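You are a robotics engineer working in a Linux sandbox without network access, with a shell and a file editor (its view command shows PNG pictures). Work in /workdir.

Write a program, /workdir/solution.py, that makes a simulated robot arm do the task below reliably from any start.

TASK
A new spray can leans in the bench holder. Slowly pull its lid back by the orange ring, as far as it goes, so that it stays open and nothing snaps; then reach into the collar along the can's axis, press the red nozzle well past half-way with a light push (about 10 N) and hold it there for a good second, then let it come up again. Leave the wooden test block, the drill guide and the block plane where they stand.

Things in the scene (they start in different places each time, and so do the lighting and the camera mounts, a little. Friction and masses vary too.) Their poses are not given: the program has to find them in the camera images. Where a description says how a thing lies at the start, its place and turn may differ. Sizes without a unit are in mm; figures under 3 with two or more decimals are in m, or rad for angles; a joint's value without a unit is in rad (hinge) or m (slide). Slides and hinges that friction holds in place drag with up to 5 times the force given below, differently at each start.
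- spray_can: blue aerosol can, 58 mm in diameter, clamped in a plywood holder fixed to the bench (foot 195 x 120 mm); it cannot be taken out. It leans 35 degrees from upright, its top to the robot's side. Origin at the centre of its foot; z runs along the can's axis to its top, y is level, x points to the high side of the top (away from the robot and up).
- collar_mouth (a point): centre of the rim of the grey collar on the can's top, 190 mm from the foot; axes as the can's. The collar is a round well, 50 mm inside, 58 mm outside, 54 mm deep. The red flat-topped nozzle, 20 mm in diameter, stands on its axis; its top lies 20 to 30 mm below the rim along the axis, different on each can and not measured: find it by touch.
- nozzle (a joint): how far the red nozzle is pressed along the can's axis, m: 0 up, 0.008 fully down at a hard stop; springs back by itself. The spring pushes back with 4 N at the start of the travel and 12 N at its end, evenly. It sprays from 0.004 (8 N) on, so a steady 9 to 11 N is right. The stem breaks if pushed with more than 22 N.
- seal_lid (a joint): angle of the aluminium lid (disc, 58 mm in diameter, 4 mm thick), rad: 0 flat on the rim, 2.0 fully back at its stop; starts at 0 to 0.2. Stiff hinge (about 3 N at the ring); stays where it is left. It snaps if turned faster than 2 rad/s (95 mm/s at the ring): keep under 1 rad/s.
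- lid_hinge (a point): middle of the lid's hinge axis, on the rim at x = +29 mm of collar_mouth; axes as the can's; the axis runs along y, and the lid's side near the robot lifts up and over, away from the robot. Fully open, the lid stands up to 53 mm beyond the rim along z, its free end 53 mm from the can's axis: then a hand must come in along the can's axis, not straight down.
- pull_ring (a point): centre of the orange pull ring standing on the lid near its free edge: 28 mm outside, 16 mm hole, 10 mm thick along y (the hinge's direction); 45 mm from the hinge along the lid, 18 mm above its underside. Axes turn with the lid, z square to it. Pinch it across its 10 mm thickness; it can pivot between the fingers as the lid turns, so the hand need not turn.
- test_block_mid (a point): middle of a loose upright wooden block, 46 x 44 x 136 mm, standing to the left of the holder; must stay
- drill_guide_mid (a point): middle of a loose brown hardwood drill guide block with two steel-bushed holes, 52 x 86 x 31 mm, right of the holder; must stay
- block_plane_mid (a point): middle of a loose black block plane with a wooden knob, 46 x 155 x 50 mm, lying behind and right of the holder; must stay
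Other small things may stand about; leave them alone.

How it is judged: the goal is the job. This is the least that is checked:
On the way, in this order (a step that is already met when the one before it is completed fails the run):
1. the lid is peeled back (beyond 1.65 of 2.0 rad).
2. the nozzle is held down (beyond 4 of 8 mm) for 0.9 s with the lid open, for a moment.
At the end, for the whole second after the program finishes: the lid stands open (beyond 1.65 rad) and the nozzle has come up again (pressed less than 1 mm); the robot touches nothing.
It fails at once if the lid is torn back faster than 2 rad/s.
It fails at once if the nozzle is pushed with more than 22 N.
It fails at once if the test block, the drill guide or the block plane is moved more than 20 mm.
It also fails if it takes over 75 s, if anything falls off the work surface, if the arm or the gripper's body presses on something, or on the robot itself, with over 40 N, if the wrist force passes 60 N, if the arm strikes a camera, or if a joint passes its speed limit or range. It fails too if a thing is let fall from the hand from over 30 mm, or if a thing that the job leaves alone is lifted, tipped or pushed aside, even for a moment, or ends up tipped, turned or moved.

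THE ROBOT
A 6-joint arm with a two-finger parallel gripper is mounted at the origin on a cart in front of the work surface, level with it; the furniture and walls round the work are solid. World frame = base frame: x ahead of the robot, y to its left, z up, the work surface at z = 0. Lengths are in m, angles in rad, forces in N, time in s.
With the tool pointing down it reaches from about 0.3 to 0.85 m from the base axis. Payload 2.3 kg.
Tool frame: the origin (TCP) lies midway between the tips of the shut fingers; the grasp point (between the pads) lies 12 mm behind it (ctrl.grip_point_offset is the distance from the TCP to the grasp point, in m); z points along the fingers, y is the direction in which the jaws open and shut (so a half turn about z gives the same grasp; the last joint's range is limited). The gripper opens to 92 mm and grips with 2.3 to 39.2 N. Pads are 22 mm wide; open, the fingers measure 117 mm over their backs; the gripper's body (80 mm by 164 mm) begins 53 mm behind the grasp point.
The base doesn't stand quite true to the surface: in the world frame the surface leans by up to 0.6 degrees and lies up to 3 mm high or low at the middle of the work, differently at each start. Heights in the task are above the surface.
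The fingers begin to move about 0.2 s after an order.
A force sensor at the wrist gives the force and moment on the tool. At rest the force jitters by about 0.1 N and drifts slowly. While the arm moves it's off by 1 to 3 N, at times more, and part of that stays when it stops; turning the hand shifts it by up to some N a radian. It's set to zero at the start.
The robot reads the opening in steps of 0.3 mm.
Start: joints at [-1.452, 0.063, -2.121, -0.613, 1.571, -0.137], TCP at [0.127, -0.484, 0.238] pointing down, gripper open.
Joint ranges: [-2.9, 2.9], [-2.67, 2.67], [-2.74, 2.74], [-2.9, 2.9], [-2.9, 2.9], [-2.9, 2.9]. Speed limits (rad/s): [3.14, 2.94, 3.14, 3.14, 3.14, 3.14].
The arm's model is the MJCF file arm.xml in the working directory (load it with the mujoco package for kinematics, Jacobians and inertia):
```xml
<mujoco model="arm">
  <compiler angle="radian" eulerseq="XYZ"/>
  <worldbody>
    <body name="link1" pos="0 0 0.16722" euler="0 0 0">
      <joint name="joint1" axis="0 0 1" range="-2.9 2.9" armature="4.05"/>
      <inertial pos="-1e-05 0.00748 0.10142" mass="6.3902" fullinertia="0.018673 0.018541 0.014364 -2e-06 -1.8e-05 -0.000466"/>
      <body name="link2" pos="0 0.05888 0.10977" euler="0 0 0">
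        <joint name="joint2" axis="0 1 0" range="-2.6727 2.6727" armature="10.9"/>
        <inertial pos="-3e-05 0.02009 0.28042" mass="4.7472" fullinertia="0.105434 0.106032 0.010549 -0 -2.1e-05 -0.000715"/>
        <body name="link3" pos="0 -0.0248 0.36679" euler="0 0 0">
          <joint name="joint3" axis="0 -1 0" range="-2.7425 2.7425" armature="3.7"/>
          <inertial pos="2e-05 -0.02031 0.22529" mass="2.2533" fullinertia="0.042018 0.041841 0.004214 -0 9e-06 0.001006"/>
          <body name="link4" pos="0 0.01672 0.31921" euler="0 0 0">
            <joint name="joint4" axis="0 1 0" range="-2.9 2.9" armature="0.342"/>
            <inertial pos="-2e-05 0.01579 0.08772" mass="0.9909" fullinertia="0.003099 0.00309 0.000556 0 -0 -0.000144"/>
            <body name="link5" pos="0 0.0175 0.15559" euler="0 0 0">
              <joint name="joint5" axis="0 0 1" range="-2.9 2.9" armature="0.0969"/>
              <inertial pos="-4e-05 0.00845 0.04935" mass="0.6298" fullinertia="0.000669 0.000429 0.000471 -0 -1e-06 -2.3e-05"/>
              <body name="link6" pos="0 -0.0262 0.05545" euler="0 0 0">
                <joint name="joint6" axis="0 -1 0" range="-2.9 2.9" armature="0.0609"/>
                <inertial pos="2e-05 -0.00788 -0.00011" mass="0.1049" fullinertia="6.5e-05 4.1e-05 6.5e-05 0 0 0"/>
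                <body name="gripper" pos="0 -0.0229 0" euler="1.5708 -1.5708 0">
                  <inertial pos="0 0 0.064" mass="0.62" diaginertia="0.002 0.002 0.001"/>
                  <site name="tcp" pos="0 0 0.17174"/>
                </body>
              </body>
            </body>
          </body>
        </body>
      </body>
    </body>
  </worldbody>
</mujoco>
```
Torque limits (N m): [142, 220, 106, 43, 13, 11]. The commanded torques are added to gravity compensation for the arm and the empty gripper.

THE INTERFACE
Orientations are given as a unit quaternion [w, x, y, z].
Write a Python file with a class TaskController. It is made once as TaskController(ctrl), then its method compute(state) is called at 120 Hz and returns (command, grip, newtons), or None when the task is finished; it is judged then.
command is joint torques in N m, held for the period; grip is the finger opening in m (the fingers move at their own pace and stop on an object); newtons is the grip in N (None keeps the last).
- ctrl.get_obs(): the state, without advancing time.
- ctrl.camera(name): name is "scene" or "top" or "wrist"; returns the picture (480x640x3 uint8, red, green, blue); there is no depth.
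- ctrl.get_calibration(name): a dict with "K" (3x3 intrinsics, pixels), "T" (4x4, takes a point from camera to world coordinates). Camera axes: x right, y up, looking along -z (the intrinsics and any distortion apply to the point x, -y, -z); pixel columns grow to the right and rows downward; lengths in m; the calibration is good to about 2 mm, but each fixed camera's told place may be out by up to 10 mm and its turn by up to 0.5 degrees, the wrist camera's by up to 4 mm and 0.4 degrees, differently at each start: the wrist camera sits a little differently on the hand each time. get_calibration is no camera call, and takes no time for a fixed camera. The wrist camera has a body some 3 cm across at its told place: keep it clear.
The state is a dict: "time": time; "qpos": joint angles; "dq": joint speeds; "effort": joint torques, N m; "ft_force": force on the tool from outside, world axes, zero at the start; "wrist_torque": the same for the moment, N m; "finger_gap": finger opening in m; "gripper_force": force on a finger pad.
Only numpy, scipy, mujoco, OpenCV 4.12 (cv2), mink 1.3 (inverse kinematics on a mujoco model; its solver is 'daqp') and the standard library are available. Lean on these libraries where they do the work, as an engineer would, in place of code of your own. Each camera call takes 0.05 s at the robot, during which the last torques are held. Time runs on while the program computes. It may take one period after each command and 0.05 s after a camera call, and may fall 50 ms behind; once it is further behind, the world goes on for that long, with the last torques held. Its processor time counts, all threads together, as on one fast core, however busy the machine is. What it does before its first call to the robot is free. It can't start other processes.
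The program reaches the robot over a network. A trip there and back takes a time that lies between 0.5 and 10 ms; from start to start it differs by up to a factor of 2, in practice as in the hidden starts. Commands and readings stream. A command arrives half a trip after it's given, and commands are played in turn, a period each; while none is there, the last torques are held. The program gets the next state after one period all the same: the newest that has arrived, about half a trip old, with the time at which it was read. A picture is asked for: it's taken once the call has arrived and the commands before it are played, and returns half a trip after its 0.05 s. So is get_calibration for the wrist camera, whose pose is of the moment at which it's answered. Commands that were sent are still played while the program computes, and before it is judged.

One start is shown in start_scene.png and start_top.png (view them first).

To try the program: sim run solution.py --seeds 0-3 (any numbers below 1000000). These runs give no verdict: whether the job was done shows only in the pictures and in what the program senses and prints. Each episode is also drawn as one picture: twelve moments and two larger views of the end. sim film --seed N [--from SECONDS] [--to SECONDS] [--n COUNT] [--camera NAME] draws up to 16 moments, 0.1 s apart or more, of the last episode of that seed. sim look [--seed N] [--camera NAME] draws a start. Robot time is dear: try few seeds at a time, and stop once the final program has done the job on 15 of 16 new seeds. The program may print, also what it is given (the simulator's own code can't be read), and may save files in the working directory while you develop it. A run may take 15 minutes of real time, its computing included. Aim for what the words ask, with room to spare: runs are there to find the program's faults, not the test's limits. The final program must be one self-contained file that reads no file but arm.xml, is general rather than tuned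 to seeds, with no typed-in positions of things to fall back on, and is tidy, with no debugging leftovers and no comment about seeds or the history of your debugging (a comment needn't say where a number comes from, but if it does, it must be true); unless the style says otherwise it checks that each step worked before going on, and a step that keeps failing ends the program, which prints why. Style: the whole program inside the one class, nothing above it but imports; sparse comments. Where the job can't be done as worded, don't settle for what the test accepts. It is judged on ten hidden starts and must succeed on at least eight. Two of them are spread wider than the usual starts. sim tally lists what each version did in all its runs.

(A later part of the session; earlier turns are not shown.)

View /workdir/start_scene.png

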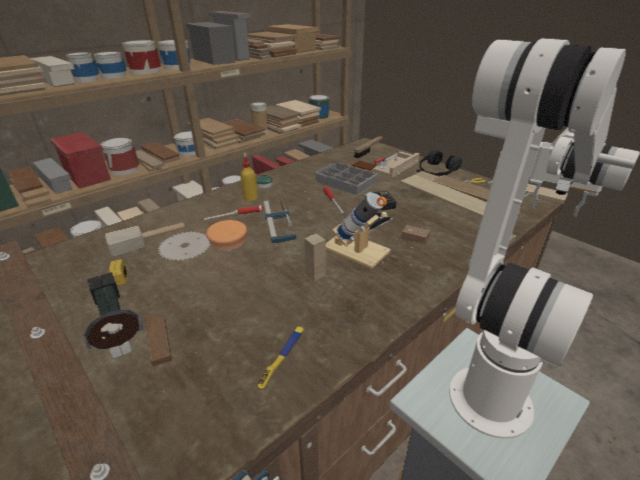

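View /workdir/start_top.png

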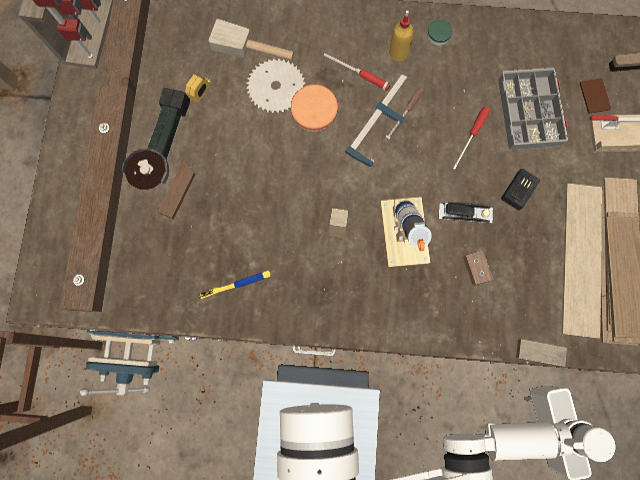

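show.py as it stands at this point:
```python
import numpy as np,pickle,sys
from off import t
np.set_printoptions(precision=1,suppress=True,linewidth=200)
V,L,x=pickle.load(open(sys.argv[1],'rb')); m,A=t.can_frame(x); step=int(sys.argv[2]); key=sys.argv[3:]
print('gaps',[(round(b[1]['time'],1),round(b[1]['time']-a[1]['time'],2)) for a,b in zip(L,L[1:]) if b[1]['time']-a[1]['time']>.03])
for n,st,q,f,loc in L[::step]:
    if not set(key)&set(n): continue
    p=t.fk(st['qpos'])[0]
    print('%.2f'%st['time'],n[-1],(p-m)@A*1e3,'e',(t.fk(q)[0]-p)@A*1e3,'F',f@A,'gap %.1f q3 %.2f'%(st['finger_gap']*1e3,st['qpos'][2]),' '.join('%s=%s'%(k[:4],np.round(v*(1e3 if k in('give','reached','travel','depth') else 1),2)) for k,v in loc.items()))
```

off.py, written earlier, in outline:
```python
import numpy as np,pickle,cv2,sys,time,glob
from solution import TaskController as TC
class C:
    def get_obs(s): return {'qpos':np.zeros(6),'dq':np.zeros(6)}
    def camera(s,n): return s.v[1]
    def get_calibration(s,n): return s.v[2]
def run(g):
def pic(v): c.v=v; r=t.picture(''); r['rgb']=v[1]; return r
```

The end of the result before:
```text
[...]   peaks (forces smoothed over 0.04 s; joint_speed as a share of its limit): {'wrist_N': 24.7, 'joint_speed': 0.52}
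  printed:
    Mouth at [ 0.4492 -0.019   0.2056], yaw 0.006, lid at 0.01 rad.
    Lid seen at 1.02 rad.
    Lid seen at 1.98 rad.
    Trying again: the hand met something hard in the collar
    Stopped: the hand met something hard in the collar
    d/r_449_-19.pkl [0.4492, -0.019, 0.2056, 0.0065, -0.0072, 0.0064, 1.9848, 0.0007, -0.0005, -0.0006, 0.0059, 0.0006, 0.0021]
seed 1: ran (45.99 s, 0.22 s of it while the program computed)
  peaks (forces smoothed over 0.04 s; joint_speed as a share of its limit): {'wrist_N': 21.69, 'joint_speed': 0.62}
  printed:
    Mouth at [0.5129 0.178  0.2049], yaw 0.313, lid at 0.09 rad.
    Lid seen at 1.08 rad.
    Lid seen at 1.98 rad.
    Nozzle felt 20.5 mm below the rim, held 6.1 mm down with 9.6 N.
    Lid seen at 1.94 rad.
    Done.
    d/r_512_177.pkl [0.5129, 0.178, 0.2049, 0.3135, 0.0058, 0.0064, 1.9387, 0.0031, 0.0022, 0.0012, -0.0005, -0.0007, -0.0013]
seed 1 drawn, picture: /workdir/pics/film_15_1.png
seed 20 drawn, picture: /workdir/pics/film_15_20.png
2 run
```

```bash
cd /workdir; python3 show.py d/r_449_-19.pkl 18 push | cut -c1-190 | head -42;  python3 show.py d/r_512_177.pkl 24 push pull leave_collar| cut -c1-190
cat > ov.py <<'E'
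from off import *
rows=[]
for f in sys.argv[1:]:
    V,L,x=pickle.load(open(f,'rb')); x[6]=2.0
    rows.append(np.hstack([draw(x,pic(v),t.can_edges) for v in (V[6],V[7],V[-1])]))
cv2.imwrite('d/x.png',np.vstack(rows)[:,:,::-1])
E
python3 ov.py d/r_449_-19.pkl d/r_512_177.pkl
```

View /workdir/d/x.png

View /workdir/pics/film_15_20.png

```text
gaps [(0.1, 0.06), (2.4, 0.07), (4.3, 0.07), (6.1, 0.07), (8.0, 0.06), (17.9, 0.07), (30.4, 0.07), (37.7, 0.07), (46.9, 0.07)]
39.45 push [ -1.   -0.1 -14.4] e [ 0.   0.1 -0. ] F [ 0.5 -1.  -0.1] gap 0.3 q3 -1.35 felt=0.02 reac=14.35 trav=0.0 dept=14.38
39.60 push [ -0.9   0.  -15.2] e [-0.1 -0.   0. ] F [ 0.5 -0.8  0.1] gap 0.3 q3 -1.35 felt=0.22 reac=15.17 trav=0.0 dept=15.13
39.75 push [ -0.9   0.1 -15.9] e [-0.1 -0.1 -0. ] F [ 0.5 -0.7  0.2] gap 0.3 q3 -1.35 felt=0.26 reac=15.85 trav=0.0 dept=15.88
39.90 push [ -1.    0.  -16.6] e [-0.  -0.  -0.1] F [ 0.8 -0.5  0.1] gap 0.3 q3 -1.35 felt=0.16 reac=16.56 trav=0.0 dept=16.63
40.05 push [ -1.   -0.  -17.3] e [-0.   0.  -0.1] F [ 0.6 -0.7 -0.1] gap 0.3 q3 -1.35 felt=-0.01 reac=17.29 trav=0.0 dept=17.38
40.20 push [ -1.   0. -18.] e [-0.  -0.  -0.1] F [ 0.9 -0.8 -0.1] gap 0.3 q3 -1.35 felt=-0.03 reac=18.04 trav=0.0 dept=18.13
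40.35 push [ -1.   -0.  -18.8] e [ 0.   0.  -0.1] F [ 1.  -0.8 -0.1] gap 0.3 q3 -1.35 felt=-0.06 reac=18.79 trav=0.0 dept=18.88
40.50 push [ -1.   -0.  -19.6] e [ 0.   0.  -0.1] F [ 1.  -0.7 -0. ] gap 0.3 q3 -1.34 felt=0.07 reac=19.57 trav=0.0 dept=19.62
40.65 push [ -1.    0.  -20.3] e [-0.  -0.  -0.1] F [ 0.7 -0.9 -0.1] gap 0.3 q3 -1.34 felt=0.03 reac=20.29 trav=0.0 dept=20.37
40.80 push [ -1.  -0. -21.] e [ 0.   0.  -0.1] F [ 0.9 -0.8  0.2] gap 0.3 q3 -1.34 felt=0.24 reac=21.03 trav=0.0 dept=21.12
40.95 push [ -1.   -0.  -21.8] e [-0.   0.  -0.1] F [ 0.8 -0.7  0.1] gap 0.3 q3 -1.34 felt=0.2 reac=21.78 trav=0.0 dept=21.87
41.10 push [ -1.    0.  -22.5] e [-0.  -0.  -0.1] F [ 0.7 -0.9  0.3] gap 0.3 q3 -1.34 felt=0.35 reac=22.53 trav=0.0 dept=22.62
41.25 push [ -1.   -0.1 -23.3] e [ 0.   0.1 -0.1] F [ 0.7 -0.8  0.1] gap 0.3 q3 -1.34 felt=0.23 reac=23.3 trav=0.0 dept=23.37
41.40 push [ -1.  -0. -24.] e [ 0.   0.  -0.1] F [ 0.7 -0.7 -0.1] gap 0.3 q3 -1.34 felt=0.03 reac=24.04 trav=0.0 dept=24.12
41.55 push [ -1.    0.1 -24.8] e [-0.  -0.1 -0.1] F [ 0.7 -0.7  0. ] gap 0.3 q3 -1.34 felt=0.11 reac=24.79 trav=0.0 dept=24.87
41.70 push [ -1.   -0.  -25.5] e [-0.   0.  -0.1] F [ 0.7 -0.7 -0.2] gap 0.3 q3 -1.34 felt=-0.14 reac=25.54 trav=0.0 dept=25.62
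41.85 push [ -1.    0.  -26.3] e [-0.  -0.  -0.1] F [ 0.7 -0.9 -0.1] gap 0.3 q3 -1.34 felt=0.0 reac=26.29 trav=0.0 dept=26.37
42.00 push [ -1.   0. -27.] e [-0.  -0.  -0.1] F [ 1.  -1.1  0. ] gap 0.3 q3 -1.34 felt=0.1 reac=27.04 trav=0.0 dept=27.12
42.15 push [ -1.   -0.  -27.6] e [ 0.   0.  -0.3] F [ 1.4 -1.1  3.7] gap 0.3 q3 -1.34 felt=3.74 reac=27.59 trav=0.15 dept=27.87
42.30 push [ -1.   -0.  -28.2] e [ 0.   0.  -0.4] F [ 2.2 -1.3  4.4] gap 0.3 q3 -1.33 felt=4.53 reac=28.2 trav=0.77 dept=28.62
42.45 push [ -1.   -0.  -29.1] e [ 0.   0.  -0.3] F [ 3.  -1.2  5.2] gap 0.3 q3 -1.33 felt=5.25 reac=29.07 trav=1.64 dept=29.37
42.60 push [ -1.   -0.  -29.9] e [ 0.   0.  -0.3] F [ 3.1 -1.3  6.1] gap 0.3 q3 -1.33 felt=6.21 reac=29.85 trav=2.42 dept=30.12
42.75 push [ -1.1  -0.  -30.4] e [ 0.1  0.  -0.4] F [ 1.8 -1.7 11.8] gap 0.3 q3 -1.33 felt=11.85 reac=30.42 trav=2.99 dept=30.83
42.90 push [ -1.2   0.  -30.5] e [ 0.2 -0.  -0.5] F [ 1.4 -1.7 12.8] gap 0.3 q3 -1.33 felt=12.92 reac=30.48 trav=3.04 dept=30.97
43.05 push [ -1.2   0.  -30.5] e [ 0.2 -0.  -0.4] F [ 1.8 -1.7 12.6] gap 0.3 q3 -1.33 felt=12.69 reac=30.52 trav=3.09 dept=30.97
43.20 push [ -1.3   0.  -30.6] e [ 0.3 -0.  -0.4] F [ 2.4 -1.6 12.2] gap 0.3 q3 -1.33 felt=12.31 reac=30.64 trav=3.2 dept=31.01
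43.35 push [ -1.4   0.  -30.7] e [ 0.4 -0.  -0.3] F [ 1.4 -2.1 13.1] gap 0.3 q3 -1.33 felt=13.2 reac=30.74 trav=3.31 dept=31.03
43.50 push [ -1.4   0.  -30.7] e [ 0.4 -0.  -0.2] F [ 1.4 -2.1 13. ] gap 0.3 q3 -1.33 felt=13.08 reac=30.74 trav=3.31 dept=30.95
43.65 push [ -1.4   0.  -30.8] e [ 0.4 -0.  -0.1] F [ 0.6 -1.9 13.5] gap 0.3 q3 -1.33 felt=13.6 reac=30.76 trav=3.32 dept=30.83
43.80 push [ -1.4   0.  -30.8] e [ 0.4 -0.   0. ] F [-0.6 -1.7 13.2] gap 0.3 q3 -1.33 felt=13.29 reac=30.76 trav=3.33 dept=30.72
43.95 push [ -1.3   0.  -30.8] e [ 0.3 -0.   0. ] F [-2.9 -1.7 12.7] gap 0.3 q3 -1.33 felt=12.79 reac=30.76 trav=3.32 dept=30.74
44.10 push [ -1.3   0.  -30.8] e [ 0.3 -0.  -0.1] F [-3.8 -1.8 12. ] gap 0.3 q3 -1.33 felt=12.07 reac=30.76 trav=3.32 dept=30.82
44.25 push [ -1.3   0.  -30.8] e [ 0.3 -0.  -0.1] F [-4.2 -1.8 12.3] gap 0.3 q3 -1.33 felt=12.39 reac=30.75 trav=3.32 dept=30.87
44.40 push [ -1.3   0.  -30.8] e [ 0.3 -0.  -0.2] F [-4.9 -1.7 12.6] gap 0.3 q3 -1.33 felt=12.73 reac=30.76 trav=3.32 dept=30.93
44.55 push [ -1.3   0.  -30.8] e [ 0.3 -0.  -0.2] F [-5.  -1.7 12.6] gap 0.3 q3 -1.33 felt=12.69 reac=30.76 trav=3.32 dept=30.93
44.70 push [ -1.3   0.  -30.8] e [ 0.3 -0.  -0.2] F [-5.8 -1.5 12.8] gap 0.3 q3 -1.33 felt=12.91 reac=30.76 trav=3.33 dept=30.91
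44.85 push [ -1.3   0.  -30.8] e [ 0.3 -0.  -0.1] F [-6.4 -1.5 12.7] gap 0.3 q3 -1.33 felt=12.76 reac=30.77 trav=3.33 dept=30.91
48.66 push [ -1.   -0.1 -14.5] e [-0.   0.1  0. ] F [ 0.7 -1.2  0. ] gap 0.3 q3 -1.35 felt=-0.14 reac=14.54 trav=0.0 dept=14.5
48.81 push [ -0.9   0.  -15.3] e [-0.1 -0.   0. ] F [ 0.6 -1.  -0.1] gap 0.3 q3 -1.35 felt=-0.21 reac=15.28 trav=0.0 dept=15.25
48.96 push [ -0.9   0.  -16. ] e [-0.1 -0.  -0. ] F [ 0.5 -1.1  0.2] gap 0.3 q3 -1.35 felt=0.01 reac=15.96 trav=0.0 dept=16.0
49.11 push [ -1.    0.  -16.7] e [-0.  -0.  -0.1] F [ 0.6 -1.1  0.1] gap 0.3 q3 -1.35 felt=-0.09 reac=16.69 trav=0.0 dept=16.75
gaps [(0.1, 0.06), (2.8, 0.07), (4.7, 0.07), (6.6, 0.06), (8.5, 0.07), (17.9, 0.07), (30.1, 0.06), (34.2, 0.07), (44.0, 0.06)]
12.47 pull [-14.9   0.1  16.2] e [ 0.2 -0.2  0.3] F [-2.9  2.  -0.9] gap 9.7 q3 -2.48 angl=0.1 resi=2.54 side=[2.5 0.8] give=[0.1 0. ]
12.68 pull [-14.3   0.1  17.7] e [ 0.2 -0.2  0.3] F [-2.1  2.1 -2.3] gap 9.7 q3 -2.47 angl=0.14 resi=3.48 side=[1.  0.8] give=[0.1 0. ]
12.88 pull [-13.2   0.2  20.2] e [ 0.3 -0.2  0.4] F [-2.5  2.3 -3.6] gap 9.7 q3 -2.44 angl=0.2 resi=4.82 side=[0.4 1. ] give=[0.1 0. ]
13.07 pull [-11.6   0.1  23.4] e [ 0.4 -0.2  0.4] F [-3.4  2.9 -2.4] gap 9.7 q3 -2.38 angl=0.27 resi=4.4 side=[1.6 1.6] give=[0.1 0. ]
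13.28 pull [-9.7  0.2 26.6] e [ 0.5 -0.2  0.4] F [-3.8  3.1 -2. ] gap 9.7 q3 -2.32 angl=0.35 resi=4.45 side=[1.7 1.9] give=[0.1 0. ]
13.47 pull [-7.4  0.2 29.6] e [ 0.5 -0.2  0.3] F [-4.8  2.7 -1.6] gap 9.7 q3 -2.24 angl=0.43 resi=5.03 side=[2.3 1.4] give=[0.1 0.1]
13.68 pull [-5.   0.2 32.5] e [ 0.6 -0.1  0.3] F [-4.7  3.  -2.5] gap 9.7 q3 -2.16 angl=0.51 resi=5.73 side=[1.2 1.7] give=[0.2 0.1]
13.88 pull [-2.3  0.2 35.1] e [ 0.6 -0.1  0.2] F [-5.2  3.1 -3.9] gap 9.7 q3 -2.08 angl=0.59 resi=6.96 side=[-0.1  1.8] give=[0.2 0.1]
14.07 pull [ 0.6  0.2 37.5] e [ 0.6 -0.1  0.2] F [-6.2  3.2 -1.7] gap 9.7 q3 -1.98 angl=0.67 resi=6.72 side=[1.6 2. ] give=[0.2 0.1]
14.28 pull [ 3.6  0.2 39.7] e [ 0.6 -0.   0.2] F [-6.9  3.2 -1. ] gap 9.7 q3 -1.88 angl=0.75 resi=7.15 side=[2.1 2. ] give=[0.3 0.2]
14.47 pull [ 6.9  0.2 41.6] e [0.7 0.  0.1] F [-8.   4.1 -1.2] gap 9.7 q3 -1.78 angl=0.83 resi=8.41 side=[1.7 2.9] give=[0.3 0.3]
14.68 pull [10.3  0.3 43.3] e [0.7 0.1 0.1] F [-8.2  3.1 -0.8] gap 9.7 q3 -1.68 angl=0.91 resi=8.55 side=[1.5 1.9] give=[0.3 0.4]
14.88 pull [13.8  0.3 44.6] e [0.7 0.1 0. ] F [-8.9  2.9  0.5] gap 9.7 q3 -1.56 angl=0.99 resi=9.13 side=[2.2 1.7] give=[0.3 0.4]
15.07 pull [16.3  0.3 45.4] e [ 0.5  0.1 -0.1] F [-9.3  2.9 -1.7] gap 9.7 q3 -1.48 angl=1.05 resi=9.9 side=[-0.4  1.6] give=[0.3 0.4]
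15.28 pull [16.4  0.3 45.4] e [-0.1  0.1 -0.2] F [-8.   3.2 -1.6] gap 9.7 q3 -1.49 angl=1.04 resi=8.6 side=[-0.5  2. ] give=[0.3 0.4]
15.47 pull [16.5  0.3 45.2] e [-0.7  0.1 -0.1] F [-5.7  2.5  1.1] gap 9.7 q3 -1.51 angl=1.03 resi=5.9 side=[1.9 1.3] give=[0.3 0.5]
15.68 pull [16.6  0.3 45. ] e [-1.3  0.1 -0.1] F [-2.8  2.1  1.3] gap 9.7 q3 -1.52 angl=1.01 resi=3.0 side=[1.7 0.9] give=[0.3 0.5]
23.13 pull [22.6  0.3 42.2] e [ 0.1 -0.3  0. ] F [-1.6  2.4  1.3] gap 9.7 q3 -2.39 angl=1.08 resi=1.85 side=[1.2 1.2] give=[0. 0.]
23.33 pull [23.1  0.2 42.3] e [ 0.3 -0.3  0.2] F [-4.3  2.9  1.8] gap 9.7 q3 -2.38 angl=1.09 resi=4.48 side=[2.  1.7] give=[0.2 0. ]
23.53 pull [24.7  0.2 42.5] e [ 0.4 -0.2  0.2] F [-4.2  2.8  0. ] gap 9.7 q3 -2.35 angl=1.13 resi=4.6 side=[0.  1.6] give=[0.2 0. ]
23.73 pull [27.4  0.3 42.6] e [ 0.5 -0.2  0.2] F [-5.3  3.2  0.5] gap 9.7 q3 -2.30 angl=1.2 resi=5.65 side=[0.2 2. ] give=[0.2 0.1]
23.93 pull [30.7  0.2 42.6] e [ 0.6 -0.2  0.1] F [-5.   3.3  0.8] gap 9.7 q3 -2.22 angl=1.28 resi=5.41 side=[0.1 2.1] give=[0.2 0.1]
24.13 pull [34.1  0.3 42.4] e [ 0.6 -0.1  0.1] F [-5.2  3.6  1.1] gap 9.7 q3 -2.14 angl=1.36 resi=5.64 side=[-0.1  2.4] give=[0.2 0.2]
24.33 pull [37.4  0.3 41.8] e [ 0.7 -0.  -0. ] F [-5.2  2.6 -0.7] gap 9.7 q3 -2.05 angl=1.44 resi=5.13 side=[-2.3  1.4] give=[0.1 0.3]
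24.53 pull [40.7  0.3 41. ] e [ 0.6  0.  -0.1] F [-6.1  3.3  0.4] gap 9.7 q3 -1.96 angl=1.52 resi=6.16 side=[-2.   2.1] give=[0.1 0.3]
24.73 pull [44.   0.3 39.9] e [ 0.6  0.1 -0.1] F [-6.5  3.6  1.6] gap 9.7 q3 -1.86 angl=1.6 resi=6.87 side=[-1.5  2.4] give=[0.1 0.4]
24.93 pull [47.1  0.3 38.6] e [ 0.6  0.1 -0.2] F [-7.2  3.2  2.6] gap 9.7 q3 -1.76 angl=1.68 resi=7.79 side=[-1.5  2. ] give=[0.1 0.5]
25.13 pull [50.1  0.3 37. ] e [ 0.6  0.1 -0.2] F [-7.2  2.9  3.3] gap 9.7 q3 -1.65 angl=1.76 resi=8.01 side=[-1.4  1.7] give=[0.  0.5]
25.33 pull [51.7  0.3 36. ] e [ 0.4  0.2 -0.2] F [-7.7  2.8  3. ] gap 9.7 q3 -1.59 angl=1.8 resi=8.18 side=[-2.3  1.6] give=[-0.   0.5]
25.53 pull [52.8  0.3 35.2] e [ 0.3  0.2 -0.2] F [-8.6  2.6  4.2] gap 9.7 q3 -1.55 angl=1.83 resi=9.55 side=[-2.2  1.4] give=[-0.1  0.5]
25.73 pull [53.9  0.3 34.5] e [ 0.3  0.1 -0.2] F [-8.6  2.3  5.2] gap 9.7 q3 -1.50 angl=1.86 resi=10.11 side=[-1.6  1.1] give=[-0.1  0.5]
25.93 pull [54.9  0.3 33.7] e [ 0.3  0.1 -0.2] F [-8.7  2.6  6. ] gap 9.7 q3 -1.46 angl=1.89 resi=10.6 side=[-1.4  1.4] give=[-0.1  0.5]
26.13 pull [55.9  0.3 32.9] e [ 0.3  0.1 -0.1] F [-9.3  2.2  6.3] gap 9.7 q3 -1.41 angl=1.92 resi=11.22 side=[-1.9  1. ] give=[-0.1  0.5]
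26.33 pull [56.9  0.4 32. ] e [ 0.3  0.1 -0.1] F [-9.   2.1  7. ] gap 9.7 q3 -1.37 angl=1.95 resi=11.48 side=[-1.5  0.9] give=[-0.1  0.5]
26.53 pull [57.8  0.4 31.2] e [ 0.2  0.1 -0.2] F [-9.8  2.   7.3] gap 9.7 q3 -1.32 angl=1.98 resi=12.16 side=[-2.2  0.8] give=[-0.2  0.5]
26.73 pull [58.6  0.4 30.4] e [ 0.3  0.1 -0.4] F [-12.4   1.9   3.7] gap 9.7 q3 -1.28 angl=2.01 resi=11.21 side=[-7.   0.7] give=[-0.3  0.5]
26.93 pull [59.5  0.4 29.3] e [ 0.4  0.1 -0.4] F [-8.2  2.7  9.8] gap 9.7 q3 -1.27 angl=2.04 resi=12.83 side=[-0.1  1.5] give=[-0.3  0.5]
27.13 pull [59.9  0.4 28.7] e [ 0.4  0.1 -0.3] F [-11.7   2.2  16.8] gap 9.7 q3 -1.27 angl=2.05 resi=20.36 side=[1.6 1. ] give=[-0.3  0.5]
27.33 pull [59.9  0.4 28.8] e [0.  0.1 0.1] F [-9.4  2.  10.4] gap 9.7 q3 -1.27 angl=2.04 resi=14.05 side=[-0.7  0.8] give=[-0.3  0.5]
27.53 pull [59.9  0.4 28.8] e [-0.4  0.1  0.5] F [-8.7  2.   5.8] gap 9.7 q3 -1.28 angl=2.03 resi=10.18 side=[-3.   0.8] give=[-0.4  0.5]
27.73 pull [59.8  0.4 28.9] e [-0.9  0.1  0.5] F [-7.2  1.6  0.6] gap 9.7 q3 -1.28 angl=2.02 resi=5.34 side=[-5.3  0.5] give=[-0.6  0.5]
35.84 push [ -1.1  -0.  -14.1] e [0.1 0.  0. ] F [0.2 1.3 0.6] gap 0.3 q3 -2.42 felt=0.01 reac=14.09 trav=0.0 dept=14.07
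36.04 push [ -0.9   0.  -14.9] e [-0.1 -0.  -0.1] F [0.2 1.2 0.7] gap 0.3 q3 -2.42 felt=0.05 reac=14.88 trav=0.0 dept=15.0
36.24 push [ -1.   -0.  -15.9] e [-0.   0.  -0.1] F [0.2 1.2 0.5] gap 0.3 q3 -2.42 felt=-0.07 reac=15.91 trav=0.0 dept=16.0
36.44 push [ -1.    0.  -16.9] e [-0.  -0.  -0.1] F [0.2 0.9 0.6] gap 0.3 q3 -2.42 felt=-0.01 reac=16.91 trav=0.0 dept=17.0
36.64 push [ -1.    0.  -17.9] e [-0.  -0.  -0.1] F [0.1 1.1 0.5] gap 0.3 q3 -2.42 felt=-0.11 reac=17.9 trav=0.0 dept=18.0
36.84 push [ -1.    0.  -18.9] e [-0.  -0.  -0.1] F [0.1 1.  0.5] gap 0.3 q3 -2.41 felt=-0.14 reac=18.92 trav=0.0 dept=19.0
37.04 push [ -1.   -0.1 -19.9] e [ 0.   0.1 -0.1] F [0.4 0.9 0.7] gap 0.3 q3 -2.41 felt=0.09 reac=19.93 trav=0.0 dept=20.0
37.24 push [ -1.   -0.  -20.7] e [-0.   0.  -0.3] F [-1.9  1.2  4.3] gap 0.3 q3 -2.41 felt=3.73 reac=20.7 trav=0.17 dept=21.0
37.44 push [ -1.   -0.  -21.7] e [-0.   0.  -0.3] F [-1.9  1.4  5.3] gap 0.3 q3 -2.41 felt=4.69 reac=21.72 trav=1.18 dept=22.0
37.64 push [ -1.   -0.  -22.8] e [-0.   0.  -0.2] F [-2.5  1.2  6.3] gap 0.3 q3 -2.40 felt=5.66 reac=22.76 trav=2.23 dept=23.0
37.84 push [ -0.9  -0.  -23.8] e [-0.1  0.  -0.2] F [-3.1  1.1  7.5] gap 0.3 q3 -2.40 felt=6.88 reac=23.79 trav=3.26 dept=24.0
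38.04 push [ -0.9  -0.  -24.8] e [-0.1  0.  -0.2] F [-3.7  1.5  8.4] gap 0.3 q3 -2.40 felt=7.85 reac=24.8 trav=4.26 dept=25.0
38.24 push [ -0.9  -0.  -25.6] e [-0.1  0.  -0.2] F [-3.5  1.5  9. ] gap 0.3 q3 -2.40 felt=8.37 reac=25.64 trav=5.1 dept=25.82
38.44 push [ -1.   -0.  -26.2] e [-0.   0.  -0.1] F [-3.1  1.3  9.7] gap 0.3 q3 -2.40 felt=9.15 reac=26.19 trav=5.66 dept=26.29
38.64 push [ -1.   -0.  -26.5] e [-0.   0.  -0.1] F [-3.1  1.2  9.9] gap 0.3 q3 -2.40 felt=9.35 reac=26.46 trav=5.93 dept=26.55
38.84 push [ -1.   -0.  -26.6] e [-0.   0.  -0.1] F [-2.4  1.3 10.2] gap 0.3 q3 -2.40 felt=9.64 reac=26.6 trav=6.06 dept=26.68
39.04 push [ -1.   -0.  -26.7] e [-0.   0.  -0.1] F [-2.3  1.1 10.3] gap 0.3 q3 -2.40 felt=9.67 reac=26.67 trav=6.14 dept=26.76
39.24 push [ -1.   -0.  -26.7] e [-0.   0.  -0.1] F [-2.2  0.9 10.4] gap 0.3 q3 -2.40 felt=9.81 reac=26.71 trav=6.18 dept=26.78
39.44 push [ -1.   -0.  -26.8] e [-0.  0. -0.] F [-2.3  1.  10.4] gap 0.3 q3 -2.40 felt=9.78 reac=26.76 trav=6.22 dept=26.79
39.64 push [ -1.   -0.  -26.8] e [-0.  0. -0.] F [-2.5  0.9 10.4] gap 0.3 q3 -2.40 felt=9.84 reac=26.76 trav=6.22 dept=26.77
39.84 push [ -1.   -0.  -26.8] e [-0.  0.  0.] F [-2.5  1.  10.5] gap 0.3 q3 -2.40 felt=9.86 reac=26.76 trav=6.22 dept=26.75
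41.64 move [-0.8  0.1 12.3] e [-0.  -0.1  0.2] F [0.1 1.1 0.1] gap 0.3 q3 -2.48 
41.84 move [ 2.6  0.1 20.5] e [ 0.3 -0.1  0.9] F [-0.   1.1  0.1] gap 0.3 q3 -2.48 
42.04 move [11.  -0.3 41.3] e [0.8 0.3 2.1] F [0.2 1.2 0.3] gap 0.3 q3 -2.45 
42.24 move [22.  -0.  68.2] e [1.1 0.  2.5] F [0.7 0.8 0.9] gap 0.3 q3 -2.38 
42.44 move [30.7  0.  90.3] e [ 0.9 -0.   1.5] F [0.5 1.1 0.6] gap 0.3 q3 -2.29 
42.64 move [34.5 -0.1 99.5] e [0.4 0.1 0.2] F [0.7 1.  0.4] gap 0.3 q3 -2.24 
42.84 move [ 35.7  -0.1 100. ] e [ 0.2  0.1 -0.3] F [0.1 1.  0.1] gap 0.3 q3 -2.24 
43.04 move [45.3  0.2 96.5] e [ 1.1 -0.1 -0.7] F [0.2 0.5 0.4] gap 9.4 q3 -2.16 
43.24 move [65.3  0.1 88.7] e [ 2.   0.  -0.6] F [-0.1  1.5  0.2] gap 35.2 q3 -1.99 
43.44 move [85.2  0.2 81.3] e [ 1.6  0.  -0.5] F [0.4 1.  0.3] gap 49.6 q3 -1.81 
43.64 move [94.2  0.3 78.1] e [ 0.4 -0.  -0.2] F [ 0.9  1.  -0. ] gap 49.9 q3 -1.72 
  n 105 93 rms 0.81 -0.08
  n 105 31 rms 0.85 -0.43
  n 105 31 rms 0.9 -0.39
  n 105 99 rms 0.81 0.01
  n 105 52 rms 1.21 -0.34
  n 105 91 rms 0.81 0.03
```

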